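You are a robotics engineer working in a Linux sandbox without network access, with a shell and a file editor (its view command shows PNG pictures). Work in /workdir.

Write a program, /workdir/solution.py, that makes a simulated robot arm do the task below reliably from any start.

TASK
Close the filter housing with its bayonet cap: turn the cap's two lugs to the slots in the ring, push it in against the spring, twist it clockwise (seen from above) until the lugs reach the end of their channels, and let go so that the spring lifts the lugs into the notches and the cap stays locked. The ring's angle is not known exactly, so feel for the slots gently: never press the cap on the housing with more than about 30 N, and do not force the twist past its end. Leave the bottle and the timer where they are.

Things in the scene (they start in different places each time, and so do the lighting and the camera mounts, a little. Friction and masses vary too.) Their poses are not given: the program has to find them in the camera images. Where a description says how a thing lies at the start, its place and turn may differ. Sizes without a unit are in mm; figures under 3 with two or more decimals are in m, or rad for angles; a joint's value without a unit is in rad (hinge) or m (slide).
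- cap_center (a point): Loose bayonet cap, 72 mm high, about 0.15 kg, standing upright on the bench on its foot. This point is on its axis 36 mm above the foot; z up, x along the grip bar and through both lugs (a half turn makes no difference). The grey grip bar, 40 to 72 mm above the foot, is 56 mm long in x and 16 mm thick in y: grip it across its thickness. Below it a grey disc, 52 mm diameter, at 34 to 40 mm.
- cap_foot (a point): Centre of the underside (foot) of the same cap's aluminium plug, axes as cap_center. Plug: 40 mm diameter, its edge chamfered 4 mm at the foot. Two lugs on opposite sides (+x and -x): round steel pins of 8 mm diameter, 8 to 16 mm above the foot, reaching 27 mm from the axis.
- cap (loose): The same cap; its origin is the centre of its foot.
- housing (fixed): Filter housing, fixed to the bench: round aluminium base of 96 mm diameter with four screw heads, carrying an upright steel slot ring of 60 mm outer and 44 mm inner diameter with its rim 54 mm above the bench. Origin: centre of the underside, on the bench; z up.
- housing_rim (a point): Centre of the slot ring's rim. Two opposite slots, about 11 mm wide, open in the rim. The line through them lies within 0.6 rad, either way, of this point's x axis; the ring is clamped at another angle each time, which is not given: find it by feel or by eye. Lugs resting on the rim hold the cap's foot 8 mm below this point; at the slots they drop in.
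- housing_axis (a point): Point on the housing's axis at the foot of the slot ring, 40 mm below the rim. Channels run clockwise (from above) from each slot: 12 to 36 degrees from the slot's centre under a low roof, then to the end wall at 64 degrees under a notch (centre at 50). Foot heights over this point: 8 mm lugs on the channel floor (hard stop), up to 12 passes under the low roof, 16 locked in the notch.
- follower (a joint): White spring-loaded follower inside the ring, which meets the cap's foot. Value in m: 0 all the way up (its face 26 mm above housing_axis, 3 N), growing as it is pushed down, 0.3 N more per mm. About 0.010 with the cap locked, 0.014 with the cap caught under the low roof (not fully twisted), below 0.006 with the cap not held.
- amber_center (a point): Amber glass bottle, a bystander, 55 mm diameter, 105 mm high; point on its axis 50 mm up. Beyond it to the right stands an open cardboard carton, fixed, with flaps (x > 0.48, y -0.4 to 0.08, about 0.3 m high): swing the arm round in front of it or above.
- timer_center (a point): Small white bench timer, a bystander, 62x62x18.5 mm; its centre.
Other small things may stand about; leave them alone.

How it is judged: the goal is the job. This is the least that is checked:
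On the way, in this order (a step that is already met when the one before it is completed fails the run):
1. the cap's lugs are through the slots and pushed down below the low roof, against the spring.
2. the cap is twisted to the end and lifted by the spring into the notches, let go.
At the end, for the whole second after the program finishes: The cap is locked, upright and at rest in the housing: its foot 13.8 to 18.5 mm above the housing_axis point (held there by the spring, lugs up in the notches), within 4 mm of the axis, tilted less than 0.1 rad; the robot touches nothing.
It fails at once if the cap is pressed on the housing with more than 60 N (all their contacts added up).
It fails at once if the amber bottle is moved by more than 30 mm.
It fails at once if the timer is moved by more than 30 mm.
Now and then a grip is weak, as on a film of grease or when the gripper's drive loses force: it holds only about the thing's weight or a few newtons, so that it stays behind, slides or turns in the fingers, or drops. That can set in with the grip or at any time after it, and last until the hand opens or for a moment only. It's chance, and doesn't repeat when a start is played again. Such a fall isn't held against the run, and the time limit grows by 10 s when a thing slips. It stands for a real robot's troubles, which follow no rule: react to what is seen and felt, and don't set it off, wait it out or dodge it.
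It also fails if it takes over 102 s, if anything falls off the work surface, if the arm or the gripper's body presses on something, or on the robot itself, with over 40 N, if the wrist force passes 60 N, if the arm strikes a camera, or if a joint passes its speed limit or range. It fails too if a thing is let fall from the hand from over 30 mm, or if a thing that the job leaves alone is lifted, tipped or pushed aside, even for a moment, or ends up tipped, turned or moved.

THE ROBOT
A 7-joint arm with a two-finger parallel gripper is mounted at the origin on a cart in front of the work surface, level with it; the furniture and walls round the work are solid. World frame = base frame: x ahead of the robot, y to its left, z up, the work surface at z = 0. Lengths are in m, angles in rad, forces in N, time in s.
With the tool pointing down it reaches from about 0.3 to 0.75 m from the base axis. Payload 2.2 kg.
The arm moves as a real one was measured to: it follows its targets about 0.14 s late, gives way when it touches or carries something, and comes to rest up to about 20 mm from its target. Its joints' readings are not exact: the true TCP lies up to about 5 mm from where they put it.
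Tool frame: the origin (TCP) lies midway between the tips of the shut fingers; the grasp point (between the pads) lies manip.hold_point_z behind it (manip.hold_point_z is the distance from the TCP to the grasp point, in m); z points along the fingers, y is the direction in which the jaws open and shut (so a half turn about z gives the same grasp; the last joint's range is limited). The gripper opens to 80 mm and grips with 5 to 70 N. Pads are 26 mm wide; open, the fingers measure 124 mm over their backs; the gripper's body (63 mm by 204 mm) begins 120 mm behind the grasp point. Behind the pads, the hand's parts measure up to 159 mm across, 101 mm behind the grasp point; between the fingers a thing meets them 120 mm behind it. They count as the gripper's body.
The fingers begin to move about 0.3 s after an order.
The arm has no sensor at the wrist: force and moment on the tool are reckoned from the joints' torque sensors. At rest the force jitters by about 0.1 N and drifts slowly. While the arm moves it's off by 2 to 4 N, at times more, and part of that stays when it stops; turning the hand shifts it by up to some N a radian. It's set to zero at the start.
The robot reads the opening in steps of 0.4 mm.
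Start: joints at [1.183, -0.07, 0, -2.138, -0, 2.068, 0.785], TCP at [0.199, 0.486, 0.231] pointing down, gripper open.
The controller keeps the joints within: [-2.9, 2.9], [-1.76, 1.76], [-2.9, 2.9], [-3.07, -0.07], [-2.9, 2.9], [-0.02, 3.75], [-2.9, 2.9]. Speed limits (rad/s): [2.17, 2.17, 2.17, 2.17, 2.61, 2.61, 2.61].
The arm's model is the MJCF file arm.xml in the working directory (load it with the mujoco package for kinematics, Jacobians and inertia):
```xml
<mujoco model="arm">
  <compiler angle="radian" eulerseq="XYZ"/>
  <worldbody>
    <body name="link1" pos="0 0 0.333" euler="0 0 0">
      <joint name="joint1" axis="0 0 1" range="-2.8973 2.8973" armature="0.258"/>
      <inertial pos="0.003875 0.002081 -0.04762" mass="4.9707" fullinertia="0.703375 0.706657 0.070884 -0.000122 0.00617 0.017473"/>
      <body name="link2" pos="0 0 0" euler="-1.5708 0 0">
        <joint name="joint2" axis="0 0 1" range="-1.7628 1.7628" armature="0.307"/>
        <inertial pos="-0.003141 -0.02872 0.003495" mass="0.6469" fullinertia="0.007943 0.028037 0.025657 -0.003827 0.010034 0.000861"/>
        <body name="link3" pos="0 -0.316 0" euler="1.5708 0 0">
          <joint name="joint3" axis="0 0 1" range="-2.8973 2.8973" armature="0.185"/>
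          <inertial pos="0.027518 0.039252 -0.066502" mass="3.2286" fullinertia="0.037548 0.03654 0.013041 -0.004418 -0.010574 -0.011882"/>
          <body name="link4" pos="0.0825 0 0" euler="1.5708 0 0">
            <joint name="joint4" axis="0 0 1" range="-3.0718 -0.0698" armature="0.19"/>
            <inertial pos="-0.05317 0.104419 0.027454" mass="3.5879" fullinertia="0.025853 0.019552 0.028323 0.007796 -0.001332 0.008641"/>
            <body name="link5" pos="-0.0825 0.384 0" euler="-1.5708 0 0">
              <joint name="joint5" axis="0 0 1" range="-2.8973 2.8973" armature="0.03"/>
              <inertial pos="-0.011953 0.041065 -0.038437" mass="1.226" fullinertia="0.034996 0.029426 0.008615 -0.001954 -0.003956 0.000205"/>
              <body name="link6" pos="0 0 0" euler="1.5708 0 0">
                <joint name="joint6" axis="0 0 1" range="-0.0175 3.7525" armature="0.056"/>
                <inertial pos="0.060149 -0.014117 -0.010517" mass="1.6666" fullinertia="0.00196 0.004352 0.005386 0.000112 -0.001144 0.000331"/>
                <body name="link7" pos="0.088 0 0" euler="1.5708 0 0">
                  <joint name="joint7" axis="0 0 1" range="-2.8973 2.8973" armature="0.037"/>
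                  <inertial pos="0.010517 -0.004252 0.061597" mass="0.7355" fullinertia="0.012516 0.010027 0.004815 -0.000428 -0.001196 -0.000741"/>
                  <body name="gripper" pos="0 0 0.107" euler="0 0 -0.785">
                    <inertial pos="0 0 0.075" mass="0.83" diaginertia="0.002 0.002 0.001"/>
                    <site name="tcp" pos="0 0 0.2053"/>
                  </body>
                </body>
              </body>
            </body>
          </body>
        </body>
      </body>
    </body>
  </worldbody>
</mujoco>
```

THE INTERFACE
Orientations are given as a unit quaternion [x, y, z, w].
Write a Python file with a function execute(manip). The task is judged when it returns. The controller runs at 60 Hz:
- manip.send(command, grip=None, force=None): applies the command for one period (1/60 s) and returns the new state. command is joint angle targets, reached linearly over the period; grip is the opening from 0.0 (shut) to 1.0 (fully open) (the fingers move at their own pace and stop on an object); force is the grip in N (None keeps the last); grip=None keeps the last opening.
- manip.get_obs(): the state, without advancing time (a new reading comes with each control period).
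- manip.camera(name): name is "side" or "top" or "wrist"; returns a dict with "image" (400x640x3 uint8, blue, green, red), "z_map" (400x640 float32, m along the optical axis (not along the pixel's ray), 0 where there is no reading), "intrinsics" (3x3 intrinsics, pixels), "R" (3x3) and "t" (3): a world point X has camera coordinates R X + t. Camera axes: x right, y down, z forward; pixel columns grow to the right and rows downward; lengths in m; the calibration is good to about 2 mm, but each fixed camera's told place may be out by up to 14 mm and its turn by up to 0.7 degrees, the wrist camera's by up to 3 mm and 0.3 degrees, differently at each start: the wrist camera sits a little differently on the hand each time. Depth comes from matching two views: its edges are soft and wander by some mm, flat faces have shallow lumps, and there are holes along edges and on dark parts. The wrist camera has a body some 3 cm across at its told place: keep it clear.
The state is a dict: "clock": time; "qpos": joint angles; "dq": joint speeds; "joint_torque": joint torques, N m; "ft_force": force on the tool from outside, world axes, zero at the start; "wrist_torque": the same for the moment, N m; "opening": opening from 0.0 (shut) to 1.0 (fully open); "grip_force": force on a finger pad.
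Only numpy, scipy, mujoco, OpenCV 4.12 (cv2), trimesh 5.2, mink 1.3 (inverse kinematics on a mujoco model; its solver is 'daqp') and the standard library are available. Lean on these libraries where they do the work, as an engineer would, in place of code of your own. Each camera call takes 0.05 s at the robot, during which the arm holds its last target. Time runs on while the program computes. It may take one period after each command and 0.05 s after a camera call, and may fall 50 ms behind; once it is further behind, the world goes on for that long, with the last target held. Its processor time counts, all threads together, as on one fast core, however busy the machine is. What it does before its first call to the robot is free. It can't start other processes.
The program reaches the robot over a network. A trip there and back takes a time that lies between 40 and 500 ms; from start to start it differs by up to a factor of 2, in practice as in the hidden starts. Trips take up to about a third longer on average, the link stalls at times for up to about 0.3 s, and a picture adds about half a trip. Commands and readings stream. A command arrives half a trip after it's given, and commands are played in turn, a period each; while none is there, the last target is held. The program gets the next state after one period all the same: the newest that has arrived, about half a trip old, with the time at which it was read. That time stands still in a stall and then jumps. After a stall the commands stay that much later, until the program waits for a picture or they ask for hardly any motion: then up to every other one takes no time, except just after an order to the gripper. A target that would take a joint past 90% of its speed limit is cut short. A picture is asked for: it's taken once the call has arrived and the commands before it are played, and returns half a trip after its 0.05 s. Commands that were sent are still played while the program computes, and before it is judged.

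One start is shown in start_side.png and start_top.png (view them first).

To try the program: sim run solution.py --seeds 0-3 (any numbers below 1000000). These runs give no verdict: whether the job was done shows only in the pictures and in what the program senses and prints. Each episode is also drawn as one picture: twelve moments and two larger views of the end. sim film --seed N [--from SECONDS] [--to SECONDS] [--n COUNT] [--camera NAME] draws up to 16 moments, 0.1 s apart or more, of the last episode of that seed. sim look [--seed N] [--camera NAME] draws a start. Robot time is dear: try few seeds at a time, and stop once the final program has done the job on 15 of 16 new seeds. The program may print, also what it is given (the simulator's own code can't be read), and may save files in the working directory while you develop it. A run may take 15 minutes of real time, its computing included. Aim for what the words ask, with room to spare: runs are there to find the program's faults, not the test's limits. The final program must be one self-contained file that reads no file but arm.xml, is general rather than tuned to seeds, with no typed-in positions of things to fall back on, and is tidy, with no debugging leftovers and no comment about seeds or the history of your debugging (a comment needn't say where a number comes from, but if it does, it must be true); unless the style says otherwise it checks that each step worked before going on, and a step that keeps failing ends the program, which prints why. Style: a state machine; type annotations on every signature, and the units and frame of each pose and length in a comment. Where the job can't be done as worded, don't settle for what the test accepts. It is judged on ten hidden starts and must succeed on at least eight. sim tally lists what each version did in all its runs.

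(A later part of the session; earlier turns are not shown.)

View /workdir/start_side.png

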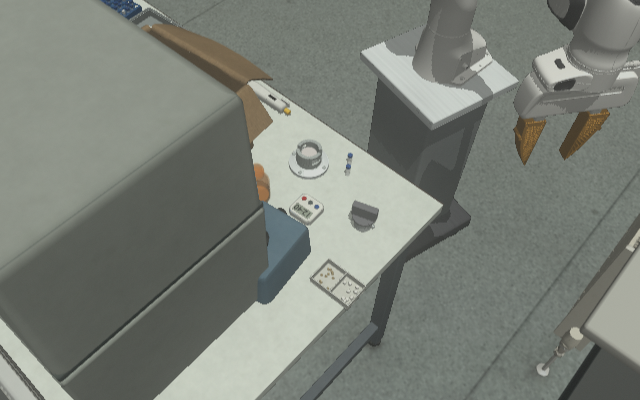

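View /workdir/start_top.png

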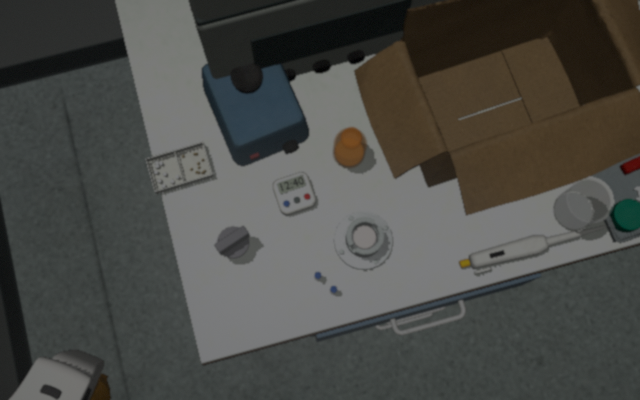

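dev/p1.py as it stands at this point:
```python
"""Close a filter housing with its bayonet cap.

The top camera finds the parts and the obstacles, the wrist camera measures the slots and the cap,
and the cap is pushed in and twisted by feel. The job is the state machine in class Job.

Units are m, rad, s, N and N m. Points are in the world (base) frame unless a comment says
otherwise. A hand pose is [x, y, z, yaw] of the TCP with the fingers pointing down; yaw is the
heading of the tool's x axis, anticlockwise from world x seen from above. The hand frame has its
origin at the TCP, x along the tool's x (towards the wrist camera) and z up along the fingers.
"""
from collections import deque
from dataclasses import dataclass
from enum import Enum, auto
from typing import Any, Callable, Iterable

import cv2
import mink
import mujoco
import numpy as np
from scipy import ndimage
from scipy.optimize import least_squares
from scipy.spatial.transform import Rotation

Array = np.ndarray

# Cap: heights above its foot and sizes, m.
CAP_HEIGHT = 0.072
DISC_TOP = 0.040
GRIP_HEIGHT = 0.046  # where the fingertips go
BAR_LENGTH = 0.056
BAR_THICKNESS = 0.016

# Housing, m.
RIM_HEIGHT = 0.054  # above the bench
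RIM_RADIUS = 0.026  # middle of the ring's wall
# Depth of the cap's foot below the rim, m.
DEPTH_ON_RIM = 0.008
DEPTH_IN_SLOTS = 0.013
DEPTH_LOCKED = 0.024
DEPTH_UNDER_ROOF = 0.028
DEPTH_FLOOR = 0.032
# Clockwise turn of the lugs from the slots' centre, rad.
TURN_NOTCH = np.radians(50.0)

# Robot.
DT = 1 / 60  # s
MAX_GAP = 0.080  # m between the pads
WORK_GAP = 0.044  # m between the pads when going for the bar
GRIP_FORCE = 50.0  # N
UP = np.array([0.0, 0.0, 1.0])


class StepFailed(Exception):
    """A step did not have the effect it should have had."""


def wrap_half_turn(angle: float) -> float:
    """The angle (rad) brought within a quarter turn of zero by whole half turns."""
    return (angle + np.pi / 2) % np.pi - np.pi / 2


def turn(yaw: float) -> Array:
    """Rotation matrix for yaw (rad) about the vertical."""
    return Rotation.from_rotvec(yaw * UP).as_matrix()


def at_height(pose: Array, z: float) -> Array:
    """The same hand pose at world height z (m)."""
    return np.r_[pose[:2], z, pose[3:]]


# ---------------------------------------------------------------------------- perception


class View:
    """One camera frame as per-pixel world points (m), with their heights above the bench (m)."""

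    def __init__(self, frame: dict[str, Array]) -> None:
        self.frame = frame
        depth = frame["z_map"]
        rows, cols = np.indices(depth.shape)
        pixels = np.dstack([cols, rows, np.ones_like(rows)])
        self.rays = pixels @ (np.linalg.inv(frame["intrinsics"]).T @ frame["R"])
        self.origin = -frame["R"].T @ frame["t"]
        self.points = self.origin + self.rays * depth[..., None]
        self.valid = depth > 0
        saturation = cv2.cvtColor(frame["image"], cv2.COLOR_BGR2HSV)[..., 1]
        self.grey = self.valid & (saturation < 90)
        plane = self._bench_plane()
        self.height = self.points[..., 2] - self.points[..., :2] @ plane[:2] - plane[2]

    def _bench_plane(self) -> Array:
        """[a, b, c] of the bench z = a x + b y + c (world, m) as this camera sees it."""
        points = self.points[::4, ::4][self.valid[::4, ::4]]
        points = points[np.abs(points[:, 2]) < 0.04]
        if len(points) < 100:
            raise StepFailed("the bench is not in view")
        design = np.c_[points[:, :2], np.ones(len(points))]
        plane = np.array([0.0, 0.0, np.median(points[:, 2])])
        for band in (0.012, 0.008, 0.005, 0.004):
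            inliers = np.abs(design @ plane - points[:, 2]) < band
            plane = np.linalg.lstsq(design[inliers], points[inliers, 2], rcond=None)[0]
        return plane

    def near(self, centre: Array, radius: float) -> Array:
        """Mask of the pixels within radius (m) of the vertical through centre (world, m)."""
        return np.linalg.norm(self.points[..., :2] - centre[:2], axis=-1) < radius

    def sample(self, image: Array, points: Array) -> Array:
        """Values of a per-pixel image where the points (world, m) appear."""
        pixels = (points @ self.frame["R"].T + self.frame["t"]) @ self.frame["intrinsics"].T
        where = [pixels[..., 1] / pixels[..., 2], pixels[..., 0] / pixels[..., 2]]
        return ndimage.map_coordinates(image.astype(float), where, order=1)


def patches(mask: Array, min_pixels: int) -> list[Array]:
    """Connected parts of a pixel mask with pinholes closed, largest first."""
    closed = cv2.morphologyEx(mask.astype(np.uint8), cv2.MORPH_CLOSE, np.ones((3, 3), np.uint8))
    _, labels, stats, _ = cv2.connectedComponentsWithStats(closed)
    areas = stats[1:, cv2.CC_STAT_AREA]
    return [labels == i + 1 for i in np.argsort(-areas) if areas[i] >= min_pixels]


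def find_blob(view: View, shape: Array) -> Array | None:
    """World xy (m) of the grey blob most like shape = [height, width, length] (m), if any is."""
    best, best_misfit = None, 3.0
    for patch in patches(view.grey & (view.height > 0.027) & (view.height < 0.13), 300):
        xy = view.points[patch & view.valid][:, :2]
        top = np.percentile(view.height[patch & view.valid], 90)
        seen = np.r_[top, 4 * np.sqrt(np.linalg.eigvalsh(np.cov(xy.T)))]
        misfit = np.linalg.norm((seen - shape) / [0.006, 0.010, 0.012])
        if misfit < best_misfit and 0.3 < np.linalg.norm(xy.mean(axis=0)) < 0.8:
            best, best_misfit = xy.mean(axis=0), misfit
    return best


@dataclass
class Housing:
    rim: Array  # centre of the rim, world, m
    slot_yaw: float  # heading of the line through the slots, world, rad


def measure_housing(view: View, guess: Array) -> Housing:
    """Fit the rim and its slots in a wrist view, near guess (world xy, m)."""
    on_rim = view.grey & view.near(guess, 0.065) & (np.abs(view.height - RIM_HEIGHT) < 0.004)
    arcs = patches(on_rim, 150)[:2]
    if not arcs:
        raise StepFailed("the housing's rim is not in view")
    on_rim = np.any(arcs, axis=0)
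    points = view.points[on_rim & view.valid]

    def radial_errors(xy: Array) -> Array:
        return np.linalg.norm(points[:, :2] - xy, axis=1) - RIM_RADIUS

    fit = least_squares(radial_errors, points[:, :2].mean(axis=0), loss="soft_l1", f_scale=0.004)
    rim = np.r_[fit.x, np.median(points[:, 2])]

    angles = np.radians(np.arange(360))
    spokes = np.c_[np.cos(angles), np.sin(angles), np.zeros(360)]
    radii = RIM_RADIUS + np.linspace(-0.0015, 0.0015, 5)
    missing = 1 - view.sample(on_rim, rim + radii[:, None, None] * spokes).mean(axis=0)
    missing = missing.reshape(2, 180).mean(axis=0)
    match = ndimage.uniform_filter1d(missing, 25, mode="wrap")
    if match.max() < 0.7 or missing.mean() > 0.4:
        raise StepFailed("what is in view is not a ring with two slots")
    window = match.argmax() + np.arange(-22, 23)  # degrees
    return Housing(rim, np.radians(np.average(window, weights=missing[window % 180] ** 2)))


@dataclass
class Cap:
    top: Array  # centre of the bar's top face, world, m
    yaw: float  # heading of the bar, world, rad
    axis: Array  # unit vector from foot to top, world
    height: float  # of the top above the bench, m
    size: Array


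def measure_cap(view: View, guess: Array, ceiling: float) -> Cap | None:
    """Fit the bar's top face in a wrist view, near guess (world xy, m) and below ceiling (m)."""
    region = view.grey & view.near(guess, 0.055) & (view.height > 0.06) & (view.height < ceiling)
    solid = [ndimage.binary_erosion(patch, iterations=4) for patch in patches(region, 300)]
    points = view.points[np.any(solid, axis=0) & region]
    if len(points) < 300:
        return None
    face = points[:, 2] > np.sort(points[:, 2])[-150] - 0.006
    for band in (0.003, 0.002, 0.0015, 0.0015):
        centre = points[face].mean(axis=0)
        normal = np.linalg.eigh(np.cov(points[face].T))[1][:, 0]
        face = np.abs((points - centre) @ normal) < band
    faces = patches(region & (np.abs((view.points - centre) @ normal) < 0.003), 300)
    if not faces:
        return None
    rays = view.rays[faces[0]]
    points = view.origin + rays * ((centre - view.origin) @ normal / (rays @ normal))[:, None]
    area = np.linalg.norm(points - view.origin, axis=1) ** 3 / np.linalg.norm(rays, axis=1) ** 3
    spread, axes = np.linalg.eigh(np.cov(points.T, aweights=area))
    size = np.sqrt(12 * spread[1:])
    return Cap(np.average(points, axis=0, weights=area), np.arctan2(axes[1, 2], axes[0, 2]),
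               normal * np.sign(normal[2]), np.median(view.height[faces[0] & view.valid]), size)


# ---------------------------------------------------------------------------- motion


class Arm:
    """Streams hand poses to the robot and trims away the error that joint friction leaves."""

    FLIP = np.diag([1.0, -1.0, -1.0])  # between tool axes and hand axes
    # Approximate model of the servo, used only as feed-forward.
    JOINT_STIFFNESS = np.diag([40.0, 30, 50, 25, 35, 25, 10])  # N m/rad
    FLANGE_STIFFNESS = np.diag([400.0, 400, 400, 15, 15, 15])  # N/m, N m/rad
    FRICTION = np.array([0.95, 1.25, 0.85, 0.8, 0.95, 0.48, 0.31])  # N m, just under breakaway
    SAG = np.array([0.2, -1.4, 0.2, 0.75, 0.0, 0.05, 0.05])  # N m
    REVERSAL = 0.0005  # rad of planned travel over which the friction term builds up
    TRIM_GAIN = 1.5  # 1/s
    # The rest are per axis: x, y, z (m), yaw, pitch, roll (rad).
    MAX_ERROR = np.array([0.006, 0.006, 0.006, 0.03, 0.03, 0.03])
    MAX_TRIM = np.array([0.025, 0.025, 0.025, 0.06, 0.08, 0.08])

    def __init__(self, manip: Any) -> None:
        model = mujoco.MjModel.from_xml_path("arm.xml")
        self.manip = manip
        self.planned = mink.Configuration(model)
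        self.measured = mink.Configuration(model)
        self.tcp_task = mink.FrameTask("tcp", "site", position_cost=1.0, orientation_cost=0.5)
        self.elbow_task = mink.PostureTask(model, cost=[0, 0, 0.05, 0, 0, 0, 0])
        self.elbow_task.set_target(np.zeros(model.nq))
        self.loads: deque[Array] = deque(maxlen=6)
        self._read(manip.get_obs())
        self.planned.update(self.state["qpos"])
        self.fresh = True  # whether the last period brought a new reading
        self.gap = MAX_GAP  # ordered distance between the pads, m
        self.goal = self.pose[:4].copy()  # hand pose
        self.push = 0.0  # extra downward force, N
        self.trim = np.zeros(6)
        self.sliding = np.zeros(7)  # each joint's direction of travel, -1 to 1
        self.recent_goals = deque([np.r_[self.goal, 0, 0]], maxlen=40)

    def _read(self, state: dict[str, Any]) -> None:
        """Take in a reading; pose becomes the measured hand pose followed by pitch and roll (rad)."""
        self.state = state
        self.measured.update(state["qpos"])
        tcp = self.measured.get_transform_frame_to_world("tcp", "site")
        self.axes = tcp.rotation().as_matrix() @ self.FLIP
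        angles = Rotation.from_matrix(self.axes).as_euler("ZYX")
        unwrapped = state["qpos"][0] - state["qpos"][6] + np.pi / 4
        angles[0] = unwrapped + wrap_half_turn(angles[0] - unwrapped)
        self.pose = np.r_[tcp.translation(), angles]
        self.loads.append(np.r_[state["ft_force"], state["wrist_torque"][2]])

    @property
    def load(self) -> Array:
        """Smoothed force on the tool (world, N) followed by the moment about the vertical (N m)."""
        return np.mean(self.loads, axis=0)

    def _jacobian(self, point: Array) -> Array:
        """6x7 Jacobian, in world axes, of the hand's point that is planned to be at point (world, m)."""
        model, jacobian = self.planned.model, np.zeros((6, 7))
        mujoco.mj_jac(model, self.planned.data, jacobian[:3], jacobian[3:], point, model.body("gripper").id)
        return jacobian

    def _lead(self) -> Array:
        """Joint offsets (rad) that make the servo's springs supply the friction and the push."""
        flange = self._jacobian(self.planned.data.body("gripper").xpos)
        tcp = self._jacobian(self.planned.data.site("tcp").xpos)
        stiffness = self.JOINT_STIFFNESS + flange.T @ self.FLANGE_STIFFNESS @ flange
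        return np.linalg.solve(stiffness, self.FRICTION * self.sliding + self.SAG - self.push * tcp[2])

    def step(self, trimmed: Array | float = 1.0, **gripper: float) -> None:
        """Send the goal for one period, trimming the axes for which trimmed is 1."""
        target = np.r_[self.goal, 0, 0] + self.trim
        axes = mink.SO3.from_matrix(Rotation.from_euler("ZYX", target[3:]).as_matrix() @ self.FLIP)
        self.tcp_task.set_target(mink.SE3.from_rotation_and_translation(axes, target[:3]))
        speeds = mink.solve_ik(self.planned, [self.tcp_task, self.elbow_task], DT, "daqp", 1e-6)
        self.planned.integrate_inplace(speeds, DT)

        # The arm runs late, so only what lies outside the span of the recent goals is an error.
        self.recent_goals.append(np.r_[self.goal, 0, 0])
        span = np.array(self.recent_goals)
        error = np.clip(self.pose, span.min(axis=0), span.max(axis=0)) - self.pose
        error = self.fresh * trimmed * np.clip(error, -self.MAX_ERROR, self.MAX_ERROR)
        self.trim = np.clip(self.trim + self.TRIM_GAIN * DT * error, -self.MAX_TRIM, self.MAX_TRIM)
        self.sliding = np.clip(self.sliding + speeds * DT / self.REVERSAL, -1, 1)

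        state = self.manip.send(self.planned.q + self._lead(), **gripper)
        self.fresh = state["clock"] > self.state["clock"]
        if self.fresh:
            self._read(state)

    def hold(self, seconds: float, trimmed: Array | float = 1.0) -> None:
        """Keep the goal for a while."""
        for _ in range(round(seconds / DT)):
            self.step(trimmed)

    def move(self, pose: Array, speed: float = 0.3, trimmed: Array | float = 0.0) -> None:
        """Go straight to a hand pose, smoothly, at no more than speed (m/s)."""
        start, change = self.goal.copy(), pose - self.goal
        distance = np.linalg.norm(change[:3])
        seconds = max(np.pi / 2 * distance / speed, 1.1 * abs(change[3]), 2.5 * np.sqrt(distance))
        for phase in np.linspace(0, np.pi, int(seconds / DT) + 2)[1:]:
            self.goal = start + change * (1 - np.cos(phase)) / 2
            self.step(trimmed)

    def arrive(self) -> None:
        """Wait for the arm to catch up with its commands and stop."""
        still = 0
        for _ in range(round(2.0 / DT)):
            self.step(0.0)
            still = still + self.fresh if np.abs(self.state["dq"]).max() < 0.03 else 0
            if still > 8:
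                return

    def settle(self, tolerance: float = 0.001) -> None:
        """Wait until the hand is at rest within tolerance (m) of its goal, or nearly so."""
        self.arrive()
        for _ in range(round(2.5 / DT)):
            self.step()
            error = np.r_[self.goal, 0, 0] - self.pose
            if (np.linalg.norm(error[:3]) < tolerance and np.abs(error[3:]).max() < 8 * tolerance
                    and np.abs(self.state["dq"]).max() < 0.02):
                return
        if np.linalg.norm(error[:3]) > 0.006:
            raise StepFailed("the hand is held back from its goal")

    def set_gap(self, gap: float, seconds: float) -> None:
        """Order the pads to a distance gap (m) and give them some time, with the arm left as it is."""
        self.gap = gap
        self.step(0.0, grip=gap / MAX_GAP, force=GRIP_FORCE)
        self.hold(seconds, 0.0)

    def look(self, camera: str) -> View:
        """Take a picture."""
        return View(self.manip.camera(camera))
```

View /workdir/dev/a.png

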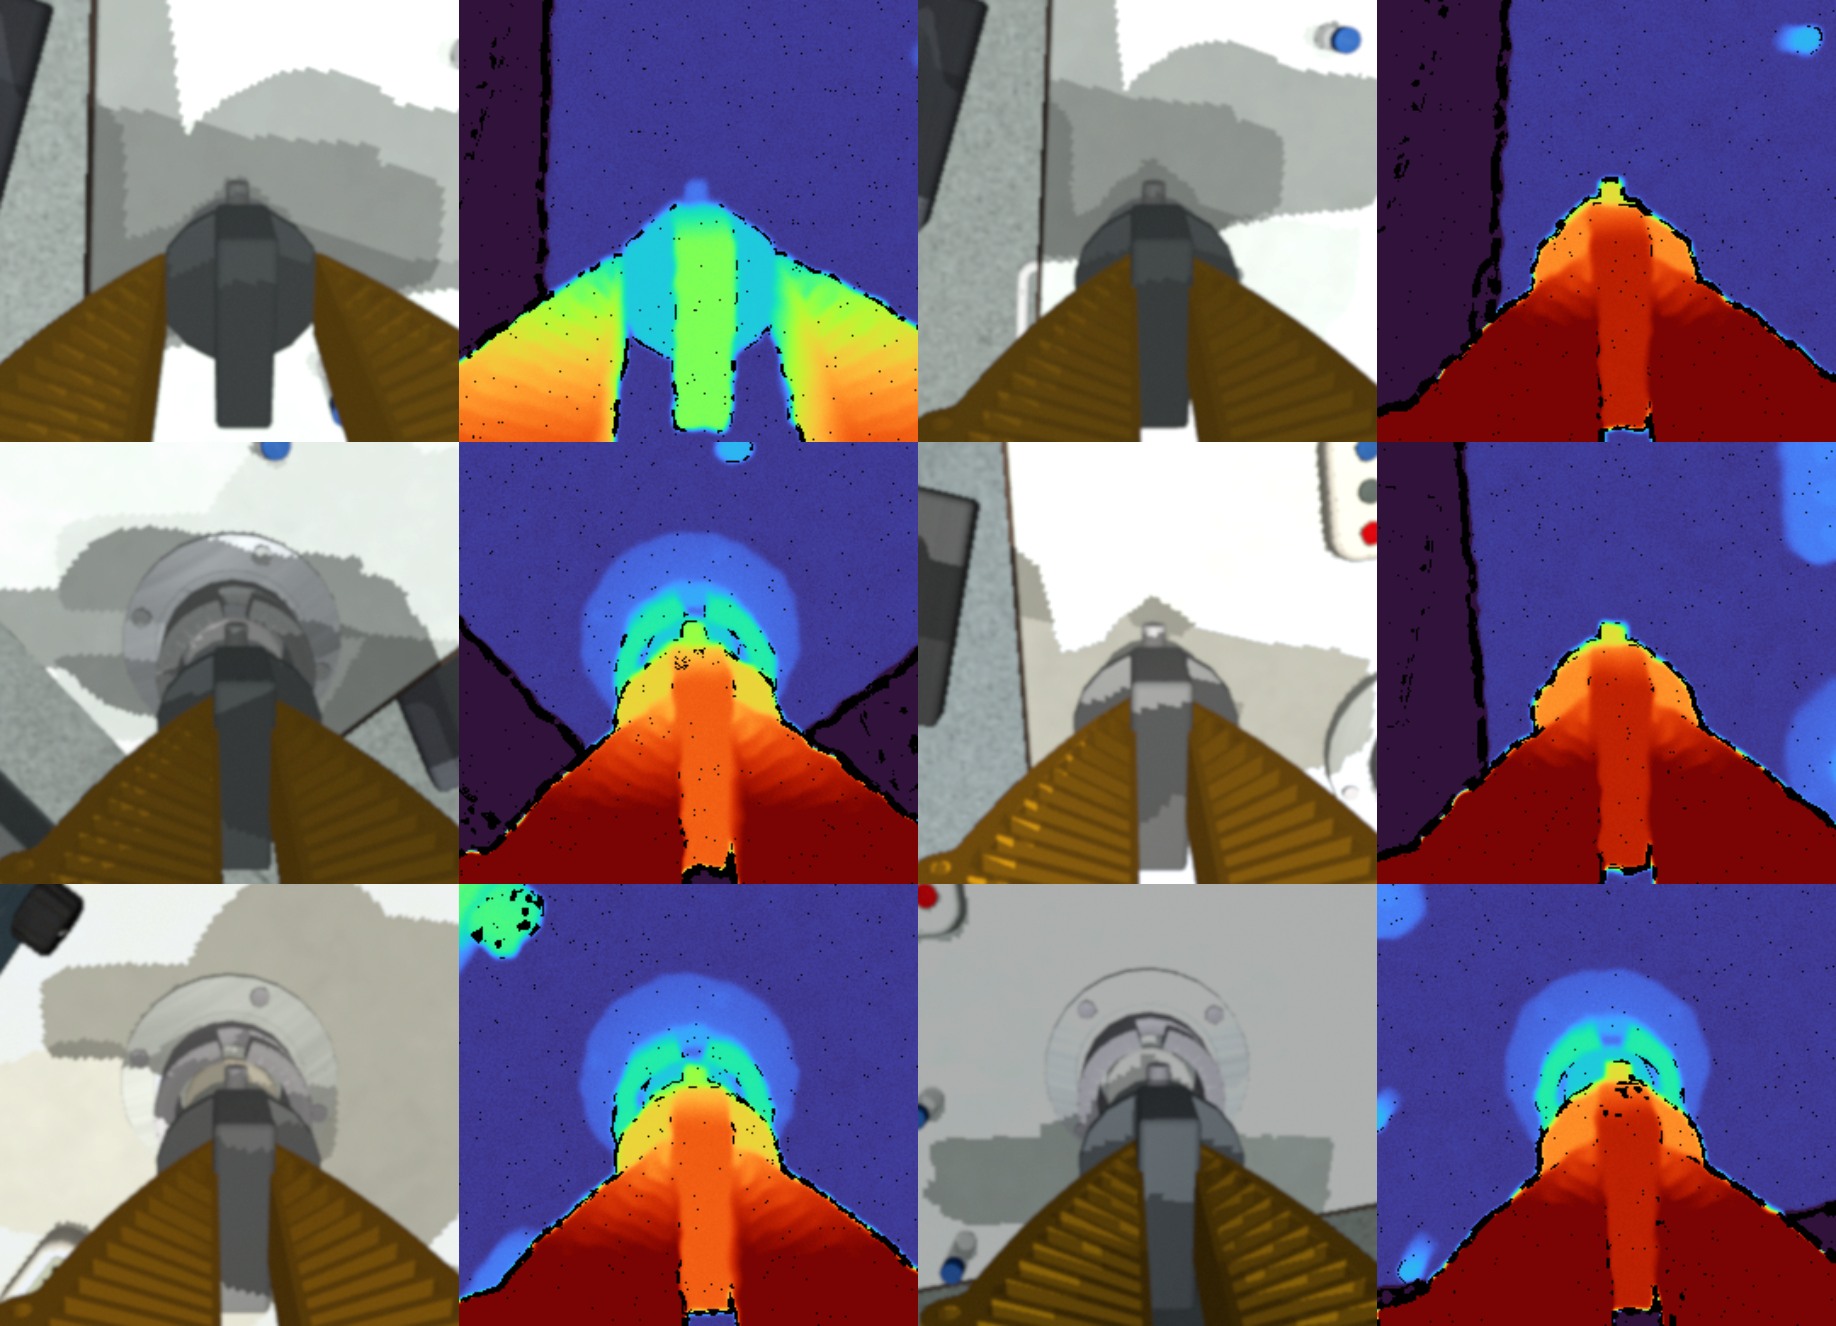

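```bash
cd /workdir; python - <<'E'
s=open('dev/p1.py').read()
def rep(a,b):
    global s
    assert a in s,a
    s=s.replace(a,b)
rep('''    size: Array

''','''
    @property
    def tilt(self) -> float:
        """Angle from the vertical, rad."""
        return float(np.arccos(min(self.axis[2], 1.0)))

''')
rep('iterations=4','iterations=3');rep('if len(points) < 300:','if len(points) < 200:')
rep('''    size = np.sqrt(12 * spread[1:])
''','''    width, length = np.sqrt(12 * spread[1:])
    if abs(width - BAR_THICKNESS) > 0.007 or abs(length - BAR_LENGTH) > 0.012:
        return None
''')
rep(', size)',')')
rep('''    area = np.linalg.norm(points - view.origin, axis=1) ** 3 / np.linalg.norm(rays, axis=1) ** 3
''','''    area = depth**3  # of a pixel on the face, up to a factor
''')
rep('''    points = view.origin + rays * ((centre - view.origin) @ normal / (rays @ normal))[:, None]
''','''    depth = (centre - view.origin) @ normal / (rays @ normal)
    points = view.origin + rays * depth[:, None]
''')
rep('''TURN_NOTCH = np.radians(50.0)
''','''TURN_CAREFUL = np.radians(45.0)  # from here on the end wall is felt for
TURN_LOCKED = np.radians([46.0, 60.0])  # where the end wall may be met, allowing for camera error

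# [height, width, length] of the parts in the top camera's blurred depth map, m.
CAP_BLOB = np.array([0.068, 0.046, 0.062])
HOUSING_BLOB = np.array([0.044, 0.061, 0.067])
''')
rep('''GRIP_FORCE = 50.0  # N
''','''GRIP_FORCE = 50.0  # N
FORCE_LIMIT = 22.0  # N on the tool at which any motion is broken off
MARGIN = 0.03  # m kept from obstacles when travelling
''')
rep('''# ---------------------------------------------------------------------------- motion
''','''class Obstacles:
    """What stands on the bench apart from the cap and the housing, as world points (m)."""

    def __init__(self, view: View, parts: Iterable[Array], tcp: Array) -> None:
        """parts are the world xy (m) to leave out; tcp (world, m) tells where the arm is in the view."""
        along = np.clip(view.points[..., :2] @ tcp[:2] / (tcp[:2] @ tcp[:2]), 0, 1)
        off_arm = np.linalg.norm(view.points[..., :2] - along[..., None] * tcp[:2], axis=-1) > 0.16
        solid = view.valid & off_arm & (view.height > 0.025)
        for part in parts:
            solid &= ~(view.near(part, 0.05) & (view.height < 0.09))
        points = np.c_[view.points[solid][:, :2], view.height[solid]][::3]
        self.points = np.unique(np.round(points / 0.008), axis=0) * 0.008

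    def clearance(self, poses: Iterable[Array], gap: float, carrying: bool = False) -> float:
        """Least distance (m, at most MARGIN) to the hand over the hand poses, with its pads gap (m) apart."""
        # Boxes as [centre, half sizes] in the hand frame, m.
        boxes = [
            [[0, 0, 0.025], [0.013, gap / 2 + 0.012, 0.025]],  # fingertips
            [[0, 0, 0.085], [0.016, gap / 2 + 0.022, 0.035]],  # fingers
            [[0, 0, 0.128], [0.025, gap / 2 + 0.040, 0.012]],  # finger mounts
            [[0, 0, 0.189], [0.032, 0.102, 0.050]],  # body
            [[0.07, 0, 0.195], [0.035, 0.030, 0.030]],  # wrist camera
        ]
        if carrying:
            boxes.append([[0, 0, -GRIP_HEIGHT / 2], [0.028, 0.028, GRIP_HEIGHT / 2]])
        centres, halves = np.swapaxes(boxes, 0, 1)
        least = MARGIN
        for pose in poses:
            offsets = self.points - pose[:3]
            local = offsets[np.hypot(offsets[:, 0], offsets[:, 1]) < 0.14] @ turn(pose[3])
            beyond = np.abs(local[:, None] - centres) - halves
            distance = np.linalg.norm(np.maximum(beyond, 0), axis=-1) + np.minimum(beyond.max(axis=-1), 0)
            least = distance.min(initial=least)
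        return least


# ---------------------------------------------------------------------------- motion
''')
rep('''        self.loads.append(np.r_[state["ft_force"], state["wrist_torque"][2]])
''','''        self.forces.append(state["ft_force"])
''')
rep('self.loads: deque[Array] = deque(maxlen=6)','self.forces: deque[Array] = deque(maxlen=4)\n        self.force_zero = np.zeros(3)')
a=s.index('    def load(self');b=s.index('    def _jacobian')
s=s[:a]+'''    def force(self) -> Array:
        """Smoothed force on the tool since the last tare, world, N."""
        return np.mean(self.forces, axis=0) - self.force_zero

    @property
    def gap(self) -> float:
        """Measured distance between the pads, m."""
        return self.state["opening"] * MAX_GAP

    def tare(self) -> None:
        """Count the present force as zero."""
        self.force_zero = np.mean(self.forces, axis=0)

'''+s[b:]
rep('        self.gap = MAX_GAP  # ordered distance between the pads, m\n','');rep('        self.gap = gap\n','')
rep('def step(self, trimmed: Array | float = 1.0, **gripper: float)','def _send(self, trimmed: Array | float, **gripper: float)')
rep('''    def hold(self''','''    def step(self, trimmed: Array | float = 1.0) -> None:
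        """Send the goal for one period; on too much force, give way and fail."""
        self._send(trimmed)
        force = np.linalg.norm(self.force)
        if force > FORCE_LIMIT:
            self.relax()
            raise StepFailed(f"the hand met {force:.0f} N")

    def relax(self) -> None:
        """Stop pressing: make the goal the place where the hand is."""
        self.push = 0.0
        self.trim = self.free_trim.copy()
        for self.goal in np.linspace(self.goal, self.pose[:4], 30):
            self._send(0.0)
        self.sliding[:] = 0
        for _ in range(20):
            self._send(0.0)

    def hold(self''')
rep('''        self.trim = np.zeros(6)
''','''        self.trim = np.zeros(6)
        self.free_trim = np.zeros(6)  # the trim when the hand last settled
''')
rep('''< 0.02):
                return
''','''< 0.02):
                break
''')
rep('''held back from its goal")
''','''held back from its goal")
        self.free_trim = self.trim.copy()
''')
rep('self.step(0.0, grip=','self._send(0.0, grip=')
s+='''

# ---------------------------------------------------------------------------- the job


class State(Enum):
    SURVEY = auto()
    FIND_SLOTS = auto()
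    FIND_CAP = auto()
    SEARCH = auto()
    SHIFT_CAP = auto()
    GRASP = auto()
    LIFT = auto()
    CARRY = auto()
    FEEL = auto()
    PUSH = auto()
    TWIST = auto()
    LET_GO = auto()
    DONE = auto()


class Job:
    """The state machine. Each state's method returns the next state or raises StepFailed."""

    MAX_FAILURES = 3  # per state
    MAX_VISITS = 6  # per state
    # Trim masks over x, y, z, yaw, pitch, roll.
    TRIM_CENTRED = np.array([1, 1, 0, 0, 1, 1])
    TRIM_IN_RING = np.array([0.3, 0.3, 1, 0, 1, 1])

    def __init__(self, manip: Any) -> None:
        self.arm = Arm(manip)
        self.home = self.arm.goal.copy()  # hand pose that leaves the top camera's view free
        self.overview: View
        self.overview_error = np.zeros(2)  # what to add to the top camera's world xy, m
        self.obstacles: Obstacles
        self.housing_xy: Array  # as the top camera sees it, world, m
        self.housing: Housing
        self.slot_yaw = 0.0  # hand yaw that lines the lugs up with the slots, rad
        self.cap_xy: Array  # where the cap is expected when it is not held, world, m
        self.cap: Cap  # as last seen standing
        self.foot: Array | None = None  # the held cap's foot, hand frame, m
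        self.stand: Array  # [x, y, z, yaw] of the foot where the cap last stood on the bench, world, m and rad
        self.end_felt = False  # whether the last twist reached the end walls

    def run(self) -> None:
        """Run from SURVEY to DONE, or stop and say why."""
        # Each state's action, and the state to go to if it fails.
        table: dict[State, tuple[Callable[[], State], State]] = {
            State.SURVEY: (self.survey, State.SURVEY),
            State.FIND_SLOTS: (self.find_slots, State.FIND_SLOTS),
            State.FIND_CAP: (self.find_cap, State.SEARCH),
            State.SEARCH: (self.search, State.SEARCH),
            State.SHIFT_CAP: (self.shift_cap, State.LET_GO),
            State.GRASP: (self.grasp, State.LET_GO),
            State.LIFT: (self.lift, State.LET_GO),
            State.CARRY: (self.carry, State.LET_GO),
            State.FEEL: (self.feel, State.LET_GO),
            State.PUSH: (self.push, State.LET_GO),
            State.TWIST: (self.twist, State.LET_GO),
            State.LET_GO: (self.let_go, State.LET_GO),
        }
        visits: Counter[State] = Counter()
        failures: Counter[State] = Counter()
        state = State.SURVEY
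        while state is not State.DONE:
            visits[state] += 1
            if visits[state] > self.MAX_VISITS:
                print(f"Giving up: the cap is not locked after {self.MAX_VISITS} rounds of {state.name}.")
                return
            print(f"{self.arm.state['clock']:5.1f} s  {state.name}")
            action, fallback = table[state]
            try:
                state = action()
            except StepFailed as reason:
                failures[state] += 1
                if failures[state] >= self.MAX_FAILURES:
                    print(f"Giving up: {state.name} keeps failing: {reason}.")
                    return
                print(f"{state.name} failed: {reason}.")
                state = fallback

    # Helpers

    def choose_yaw(self, point: Array, yaws: Array, gap: float = WORK_GAP, twist: float = 0.0) -> float:
        """Of yaws (rad), the roomiest, then the nearest, for a clockwise twist (rad) at point (world, m)."""
        last_joint = np.arctan2(point[1], point[0]) + np.pi / 4 - yaws

        def merit(yaw: float) -> float:
            sweep = np.linspace(np.r_[point, yaw], np.r_[point, yaw - twist], 1 + int(twist / 0.2))
            return self.obstacles.clearance(sweep, gap) - 0.002 * abs(yaw - self.arm.goal[3])

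        return max(yaws[(last_joint > -2.6) & (last_joint + twist < 2.6)], key=merit)

    def travel(self, pose: Array, lowest: float = 0.125) -> None:
        """Go to a hand pose, crossing the bench as low as is clear, the TCP at least at lowest (m)."""
        for z in np.arange(lowest, 0.36, 0.015):
            start, end = (at_height(p, max(p[2], z)) for p in (self.arm.goal, pose))
            count = 2 + int(np.linalg.norm((end - start) * [1, 1, 1, 0.1]) / 0.02)
            path = np.linspace(start, end, count)
            if self.obstacles.clearance(path, self.arm.gap, self.foot is not None) >= MARGIN:
                break
        self.arm.move(start, 0.15)
        self.arm.move(end)
        self.arm.hold(0.2, 0.0)
        self.arm.move(pose, 0.15)

    def look_at(self, xy: Array, z: float, yaws: Array) -> View:
        """Wrist view of xy (world, m) with one of yaws (rad), from TCP height z (m) or the next clear one."""
        yaw = self.choose_yaw(np.r_[xy, z], yaws)
        pose = np.r_[xy - 0.02 * turn(yaw)[:2, 0], z, yaw]
        while pose[2] < 0.25 and self.obstacles.clearance([pose], WORK_GAP) < MARGIN:
            pose[2] += 0.01
        self.travel(pose)
        self.arm.arrive()
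        self.arm.tare()
        return self.arm.look("wrist")

    def over_housing(self, point: Array) -> bool:
        """Whether a point (world, m) is above the ring."""
        return np.linalg.norm(point[:2] - self.housing.rim[:2]) < RIM_RADIUS

    def pose_for_foot(self, point: Array, yaw: float) -> Array:
        """Hand pose with the given yaw (rad) that puts the held cap's foot at point (world, m)."""
        return np.r_[point - turn(yaw) @ self.foot, yaw]

    def pose_in_ring(self, depth: float, twist: float) -> Array:
        """Hand pose for the held cap's foot depth (m) below the rim, twist (rad) clockwise of the slots."""
        return self.pose_for_foot(self.housing.rim - depth * UP, self.slot_yaw - twist)

    def held_depth(self) -> float:
        """Depth of the held cap's foot below the rim, m."""
        return self.housing.rim[2] - self.arm.pose[2] - self.foot[2]

    def held_twist(self) -> float:
        """Clockwise turn of the held cap from the slots, rad."""
        return self.slot_yaw - self.arm.pose[3]

    def seat(self) -> tuple[float, float]:
        """Depth (m) below the rim and clockwise turn (rad) from the slots of the cap as last seen."""
        return (self.housing.rim[2] + CAP_HEIGHT - self.cap.top[2],
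                wrap_half_turn(self.slot_yaw - self.cap.yaw))

    def check_grip(self) -> float:
        """See where the cap sits in the fingers; return how far (m) it has slid since the last check."""
        cap = measure_cap(self.arm.look("wrist"), self.arm.pose, self.arm.pose[2] + 0.05)
        if cap is None or self.arm.gap < BAR_THICKNESS / 2:
            raise StepFailed("the cap is not in the fingers")
        # The pads hold the bar square, so it can only lean along its length.
        axis = cap.axis @ self.arm.axes * [1, 0, 1]
        before = self.foot
        self.foot = (cap.top - self.arm.pose[:3]) @ self.arm.axes - CAP_HEIGHT * axis
        if abs(axis[0]) > 0.1:
            raise StepFailed("the cap leans in the fingers")
        return 0.0 if before is None else abs(self.foot[2] - before[2])

    def close_on_cap(self, yaw: float, gap: float, width: float) -> None:
        """Come down on the bar with a yaw (rad) and pad gap (m), and grip it where it is width (m) wide."""
        self.travel(np.r_[self.cap.top + 0.022 * UP, yaw])
        self.arm.set_gap(gap, 0.0)
        self.arm.arrive()
        cap = measure_cap(self.arm.look("wrist"), self.cap.top, self.cap.height + 0.02)
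        if cap is None:
            raise StepFailed("the cap is no longer where it was seen")
        yaw += wrap_half_turn(cap.yaw - self.cap.yaw)
        self.cap = cap
        if not self.over_housing(cap.top):
            self.stand = np.r_[cap.top - CAP_HEIGHT * UP, yaw]
        self.arm.move(np.r_[cap.top - (CAP_HEIGHT - GRIP_HEIGHT) * UP, yaw], 0.06, self.TRIM_CENTRED)
        self.arm.settle(0.0015)
        self.arm.tare()
        self.arm.set_gap(0.0, 1.0)
        self.arm.arrive()
        if abs(self.arm.gap - width) > 0.006:
            raise StepFailed(f"the fingers stopped {self.arm.gap * 1e3:.0f} mm apart")
        self.check_grip()

    def rise_to(self, depth: float) -> None:
        """Take the push off, so that the spring lifts the held cap to a depth (m) below the rim."""
        end = self.pose_in_ring(depth, self.slot_yaw - self.arm.goal[3])
        for goal, push in zip(np.linspace(self.arm.goal, end, 50), np.linspace(self.arm.push, 2.0, 50)):
            self.arm.goal, self.arm.push = goal, push
            self.arm.step(0.0)
        self.arm.hold(0.5, 0.0)

    # States

    def survey(self) -> State:
        """Find the housing, the cap and the obstacles roughly, from above."""
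        self.overview = self.arm.look("top")
        housing, cap = find_blob(self.overview, HOUSING_BLOB), find_blob(self.overview, CAP_BLOB)
        if housing is None or cap is None:
            raise StepFailed(f"the top camera does not see the {'cap' if cap is None else 'housing'}")
        self.housing_xy, self.cap_xy = housing, cap
        self.obstacles = Obstacles(self.overview, [housing, cap], self.arm.pose)
        self.arm.set_gap(WORK_GAP, 0.0)
        return State.FIND_SLOTS

    def find_slots(self) -> State:
        """Measure the ring, the second time with the hand turned as for inserting, so that errors cancel."""
        view = self.look_at(self.housing_xy, 0.15, self.arm.goal[3] + EIGHTH_TURNS)
        rough = measure_housing(view, self.housing_xy)
        error = rough.rim[:2] - self.housing_xy
        self.obstacles.points[:, :2] += error - self.overview_error
        self.cap_xy = self.cap_xy + error - self.overview_error
        self.overview_error = error

        pushed_in = rough.rim + (GRIP_HEIGHT - DEPTH_TWIST) * UP
        yaw = self.choose_yaw(pushed_in, rough.slot_yaw + HALF_TURNS, twist=TURN_LOCKED[1])
        self.housing = measure_housing(self.look_at(rough.rim[:2], 0.10, np.array([yaw])), rough.rim)
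        self.slot_yaw = yaw + wrap_half_turn(self.housing.slot_yaw - yaw)
        if abs(self.slot_yaw - yaw) > 0.2:
            raise StepFailed("two views of the slots disagree")
        return State.FIND_CAP

    def find_cap(self) -> State:
        """Look at the cap that is not held, and decide what is left to do."""
        in_ring = self.over_housing(self.cap_xy)
        view = self.look_at(self.cap_xy, 0.145, self.arm.goal[3] + EIGHTH_TURNS)
        cap = measure_cap(view, self.cap_xy, 0.135)
        if cap is None or cap.tilt > 0.35:
            raise StepFailed("no upright cap is where it was expected")
        self.cap, self.cap_xy = cap, cap.top[:2]
        depth, twist = self.seat()
        if (in_ring and self.end_felt and abs(depth - DEPTH_LOCKED) < 0.002
                and twist > TURN_CAREFUL and cap.tilt < 0.1):
            print(f"The cap is locked: its foot is {depth * 1e3:.1f} mm below the rim, "
                  f"turned {np.degrees(twist):.0f} degrees from the slots.")
            return State.DONE
        return State.GRASP

    def search(self) -> State:
        """Clear the top camera's view and find a cap that has been lost."""
        self.travel(self.home, 0.15)
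        self.arm.arrive()
        cap = find_blob(self.arm.look("top"), CAP_BLOB)
        if cap is None:
            raise StepFailed("no upright cap is on the bench")
        self.cap_xy = cap + self.overview_error
        return State.FIND_CAP

    def grasp(self) -> State:
        """Grip the bar across its thickness, on the bench or in the ring."""
        if self.over_housing(self.cap.top):
            depth, twist = self.seat()
            self.close_on_cap(self.slot_yaw - twist, WORK_GAP, BAR_THICKNESS)
            return State.PUSH if depth > DEPTH_IN_SLOTS else State.LIFT
        tcp = self.cap.top - (CAP_HEIGHT - GRIP_HEIGHT) * UP
        yaw = self.choose_yaw(tcp, self.cap.yaw + HALF_TURNS)
        if self.obstacles.clearance(descent(tcp, yaw), WORK_GAP) < 0.008:
            return State.SHIFT_CAP
        self.close_on_cap(yaw, WORK_GAP, BAR_THICKNESS)
        return State.LIFT

    def shift_cap(self) -> State:
        """With no room to grip across the bar, take it by its ends to the nearest open place."""
        tcp = self.cap.top - (CAP_HEIGHT - GRIP_HEIGHT) * UP
        yaw = self.choose_yaw(tcp, self.cap.yaw + np.pi / 2 + HALF_TURNS, MAX_GAP)
        if self.obstacles.clearance(descent(tcp, yaw), MAX_GAP) < 0.005:
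            raise StepFailed("there is no room for the hand at the cap")
        places = bare_places(self.overview) + self.overview_error
        for xy in sorted(places, key=lambda place: np.linalg.norm(place - tcp[:2])):
            poses = [np.r_[xy, tcp[2], yaw + quarter * np.pi / 2] for quarter in range(4)]
            if self.obstacles.clearance(poses, MAX_GAP) > 0.02:
                self.close_on_cap(yaw, MAX_GAP, BAR_LENGTH)
                self.stand[:2] = xy
                return State.LET_GO
        raise StepFailed("there is no open place for the cap")

    def lift(self) -> State:
        """Lift the cap a little and see that it comes along."""
        self.arm.move(at_height(self.arm.goal, self.arm.goal[2] + 0.018), 0.06)
        self.arm.arrive()
        if self.check_grip() > MAX_SLIDE:
            raise StepFailed("the cap slid in the fingers")
        return State.CARRY

    def carry(self) -> State:
        """Bring the cap above the ring with its lugs turned to the slots."""
        self.travel(self.pose_in_ring(-0.012, 0.0))
        self.cap_xy = self.housing.rim[:2]
        self.arm.settle(0.002)
        self.check_grip()
        self.arm.move(self.pose_in_ring(-0.004, 0.0), 0.03, 1.0)
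        self.arm.settle()
        self.arm.tare()
        return State.FEEL

    def feel(self) -> State:
        """Lower the cap into the ring; if the lugs land on the rim, rock them until they drop in."""
        self.arm.move(self.pose_in_ring(DEPTH_IN_SLOTS + 0.005, 0.0), 0.02, 0.3 * self.TRIM_CENTRED)
        self.arm.push = 2.0
        self.arm.hold(0.3, 0.0)
        self.arm.arrive()
        self.check_grip()
        if self.held_depth() < DEPTH_ON_RIM - 0.003:
            raise StepFailed("the plug does not enter the ring")
        for t in np.arange(0.0, 8.0, DT):
            if self.held_depth() > DEPTH_IN_SLOTS:
                return State.PUSH
            self.arm.goal = self.pose_in_ring(DEPTH_IN_SLOTS + 0.005, 0.025 * t * np.sin(np.pi * t / 2))
            self.arm.step(0.0)
        raise StepFailed("the lugs do not find the slots")

    def push(self) -> State:
        """Push the cap against the spring until the lugs are below the low roof."""
        end = self.pose_in_ring(DEPTH_TWIST, self.held_twist())
        for goal, push in zip(np.linspace(self.arm.goal, end, 60), np.linspace(self.arm.push, SPRING_FORCE, 60)):
            self.arm.goal, self.arm.push = goal, push
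            self.arm.step(self.TRIM_IN_RING)
        for _ in range(10):
            self.arm.hold(0.3, self.TRIM_IN_RING)
            if self.held_depth() > DEPTH_TWIST - 0.0007:
                break
        if self.check_grip() > MAX_SLIDE:
            raise StepFailed("the cap slid in the fingers")
        if self.held_depth() < DEPTH_UNDER_ROOF + 0.001:
            raise StepFailed("the cap does not go deep enough")
        return State.TWIST

    def twist(self) -> State:
        """Twist clockwise; over the last part the goal leads so little that the end walls stop the hand."""
        self.end_felt = False
        start, end = self.arm.goal, self.pose_in_ring(DEPTH_TWIST, max(TURN_CAREFUL, self.held_twist()))
        self.turn_until(TURN_CAREFUL, 0.35, 0.14)
        ...

    def let_go(self) -> State:
        """Bring a held cap to rest, in the ring or on the bench, open the fingers and rise clear."""
        if self.foot is not None and self.arm.gap > BAR_THICKNESS / 2:
            if self.over_housing(self.arm.pose) and self.held_depth() > DEPTH_ON_RIM - 0.003:
                twist = np.degrees(self.held_twist())
                rest = DEPTH_LOCKED if twist > 42 else DEPTH_UNDER_ROOF if twist > 10 else DEPTH_IN_SLOTS
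                self.rise_to(min(rest, self.held_depth()))
            else:
                pose = self.pose_for_foot(self.stand[:3], self.stand[3])
                if np.linalg.norm(pose[:2] - self.arm.goal[:2]) > 0.015:
                    self.travel(at_height(pose, pose[2] + 0.015))
                self.arm.move(at_height(pose, pose[2] - 0.001), 0.03)
                self.arm.arrive()
                self.cap_xy = self.stand[:2].copy()
            self.arm.relax()
        self.arm.set_gap(MAX_GAP if self.arm.gap > WORK_GAP + 0.004 else WORK_GAP, 0.9)
        self.foot = None
        self.arm.move(at_height(self.arm.goal, max(self.arm.goal[2] + 0.045, 0.10)), 0.1)
        self.arm.set_gap(WORK_GAP, 0.0)
        return State.FIND_CAP


def execute(manip: Any) -> None:
    """Do the job."""
    Job(manip).run()
'''
rep('''        start, end = self.arm.goal, self.pose_in_ring(DEPTH_TWIST, max(TURN_CAREFUL, self.held_twist()))
        self.turn_until(TURN_CAREFUL, 0.35, 0.14)
        ...
''','''        if self.turn_until_stopped(TURN_CAREFUL, 0.05):
            raise StepFailed(f"the twist jams at {np.degrees(self.held_twist()):.0f} degrees")
        stopped = self.turn_until_stopped(TURN_LOCKED[1], 0.016)
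        reached = self.held_twist()
        self.arm.move(self.pose_in_ring(DEPTH_TWIST, reached - 0.02))
        if not stopped or reached < TURN_LOCKED[0]:
            raise StepFailed(f"the twist ended at {np.degrees(reached):.0f} degrees, not at the end walls")
        self.end_felt = True
        return State.LET_GO
''')
rep('''    # States
''','''    def turn_until_stopped(self, limit: float, lead: float) -> bool:
        """Twist towards limit (rad from the slots); return whether the cap stopped short of it.

        The goal stays within lead (rad) of the hand, which bounds the torque.
        """
        twist = self.slot_yaw - self.arm.goal[3]
        recent: deque[float] = deque(maxlen=50)
        while twist < limit:
            twist = max(twist, min(twist + 0.3 * DT, self.held_twist() + lead))
            self.arm.goal = self.pose_in_ring(DEPTH_TWIST, twist)
            self.arm.step(self.TRIM_IN_RING)
            if self.arm.fresh:
                recent.append(self.held_twist())
            if len(recent) == recent.maxlen and recent[-1] - recent[0] < 0.004:
                self.arm.goal = self.pose_in_ring(DEPTH_TWIST, self.held_twist())
                return True
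        return False

    # States
''')
rep('''        self.end_felt = False
        if self.turn''','''        self.end_felt = False
        self.arm.trim[3] = 0.0  # a yaw trim would add to the lead
        if self.turn''')
rep('import deque','import Counter, deque')
rep('DEPTH_FLOOR = 0.032\n','DEPTH_TWIST = 0.0303  # between the low roof and the channels\' floor\nSPRING_FORCE = 8.0  # N at that depth\n')
rep('DEPTH_IN_SLOTS = 0.013','DEPTH_IN_SLOTS = 0.0125')
rep('''UP = np.array([0.0, 0.0, 1.0])
''','''MAX_SLIDE = 0.002  # m that the cap may slide in a sound grip

UP = np.array([0.0, 0.0, 1.0])
HALF_TURNS = np.pi * np.arange(-2, 3)  # rad
EIGHTH_TURNS = np.pi / 4 * np.arange(-3, 4)  # rad
''')
rep('''@dataclass
class Housing''','''def bare_places(view: View) -> Array:
    """World xy (m) of places within easy reach that have 55 mm of bare bench all round."""
    bare = ndimage.median_filter(view.valid & (np.abs(view.height) < 0.009), 3)
    pixel_size = view.frame["z_map"] / view.frame["intrinsics"][0, 0]  # m
    reach = np.linalg.norm(view.points[..., :2], axis=-1)
    good = (ndimage.distance_transform_edt(bare) * pixel_size > 0.055) & (reach > 0.38) & (reach < 0.65)
    return view.points[::6, ::6, :2][good[::6, ::6]]


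@dataclass
class Housing''')
open('solution.py','w').write(s)
E
cat >> dev/rec.py <<'E'
np.set_printoptions(precision=1,suppress=True)
_cg=Job.check_grip
def _c(s):
    try:return _cg(s)
    finally:print('      grip',s.foot*1e3 if s.foot is not None else None,'gap %.1f F %.0f'%(s.arm.gap*1e3,s.arm.state['grip_force']),s.arm.force)
Job.check_grip=_c
_tu=Job.turn_until_stopped
def _t(s,*a):
    r=_tu(s,*a);print('      turn',r,'%.1f deg depth %.1f clr %.0f'%(np.degrees(s.held_twist()),s.held_depth()*1e3,1e3*s.obstacles.clearance([s.pose_in_ring(.03,x) for x in np.linspace(0,1,6)],.016)),s.arm.force);return r
Job.turn_until_stopped=_t
E
cat > dev/go.sh <<'E'
cat solution.py dev/rec.py > dev/dbg.py; sim run dev/dbg.py --seeds $1 | sed 's/peaks (.*limit)//'
E
sh dev/go.sh 6-9
```

```text
seed 6: stopped at 9.08 s: the program stopped with an error, or used up its computing time (9.08 s)
  : {'wrist_N': 1.73, 'joint_speed': 0.55}
  printed:
    Traceback (most recent call last):
      File "/workdir/dev/dbg.py", line 815, in execute
        try:_ex(m)
            ~~~^^^
      File "/workdir/dev/dbg.py", line 803, in execute
        Job(manip).run()
        ~~~~~~~~~~~~~~^^
      File "/workdir/dev/dbg.py", line 500, in run
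        state = action()
      File "/workdir/dev/dbg.py", line 694, in grasp
        if self.obstacles.clearance(descent(tcp, yaw), WORK_GAP) < 0.008:
                                    ^^^^^^^
    NameError: name 'descent' is not defined
      0.0 s  SURVEY
      0.2 s  FIND_SLOTS
      6.2 s  FIND_CAP
      8.8 s  GRASP
    dev/r_163587.pkl
seed 7: stopped at 7.68 s: the program stopped with an error, or used up its computing time (7.68 s, 0.05 s of it while the program computed)
  : {'wrist_N': 2.21, 'joint_speed': 0.52}
  printed:
    Traceback (most recent call last):
      File "/workdir/dev/dbg.py", line 815, in execute
        try:_ex(m)
            ~~~^^^
      File "/workdir/dev/dbg.py", line 803, in execute
        Job(manip).run()
        ~~~~~~~~~~~~~~^^
      File "/workdir/dev/dbg.py", line 500, in run
        state = action()
      File "/workdir/dev/dbg.py", line 694, in grasp
        if self.obstacles.clearance(descent(tcp, yaw), WORK_GAP) < 0.008:
                                    ^^^^^^^
    NameError: name 'descent' is not defined
      0.0 s  SURVEY
      0.2 s  FIND_SLOTS
      5.3 s  FIND_CAP
      7.3 s  GRASP
    dev/r_190814.pkl
seed 8: stopped at 8.47 s: the program stopped with an error, or used up its computing time (8.47 s)
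  : {'wrist_N': 1.48, 'joint_speed': 0.53}
  printed:
    Traceback (most recent call last):
      File "/workdir/dev/dbg.py", line 815, in execute
        try:_ex(m)
            ~~~^^^
      File "/workdir/dev/dbg.py", line 803, in execute
        Job(manip).run()
        ~~~~~~~~~~~~~~^^
      File "/workdir/dev/dbg.py", line 500, in run
        state = action()
      File "/workdir/dev/dbg.py", line 694, in grasp
        if self.obstacles.clearance(descent(tcp, yaw), WORK_GAP) < 0.008:
                                    ^^^^^^^
    NameError: name 'descent' is not defined
      0.0 s  SURVEY
      0.2 s  FIND_SLOTS
      6.2 s  FIND_CAP
      8.2 s  GRASP
    dev/r_245133.pkl
seed 9: stopped at 8.19 s: the program stopped with an error, or used up its computing time (8.19 s)
  : {'wrist_N': 1.21, 'joint_speed': 0.55}
  printed:
    Traceback (most recent call last):
      File "/workdir/dev/dbg.py", line 815, in execute
        try:_ex(m)
            ~~~^^^
      File "/workdir/dev/dbg.py", line 803, in execute
        Job(manip).run()
        ~~~~~~~~~~~~~~^^
      File "/workdir/dev/dbg.py", line 500, in run
        state = action()
      File "/workdir/dev/dbg.py", line 694, in grasp
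        if self.obstacles.clearance(descent(tcp, yaw), WORK_GAP) < 0.008:
                                    ^^^^^^^
    NameError: name 'descent' is not defined
      0.0 s  SURVEY
      0.2 s  FIND_SLOTS
      5.8 s  FIND_CAP
      8.0 s  GRASP
    dev/r_187034.pkl
seed 6 drawn, picture: /workdir/pics/film_18_6.png
seed 7 drawn, picture: /workdir/pics/film_18_7.png
seed 8 drawn, picture: /workdir/pics/film_18_8.png
seed 9 drawn, picture: /workdir/pics/film_18_9.png
4 run
```

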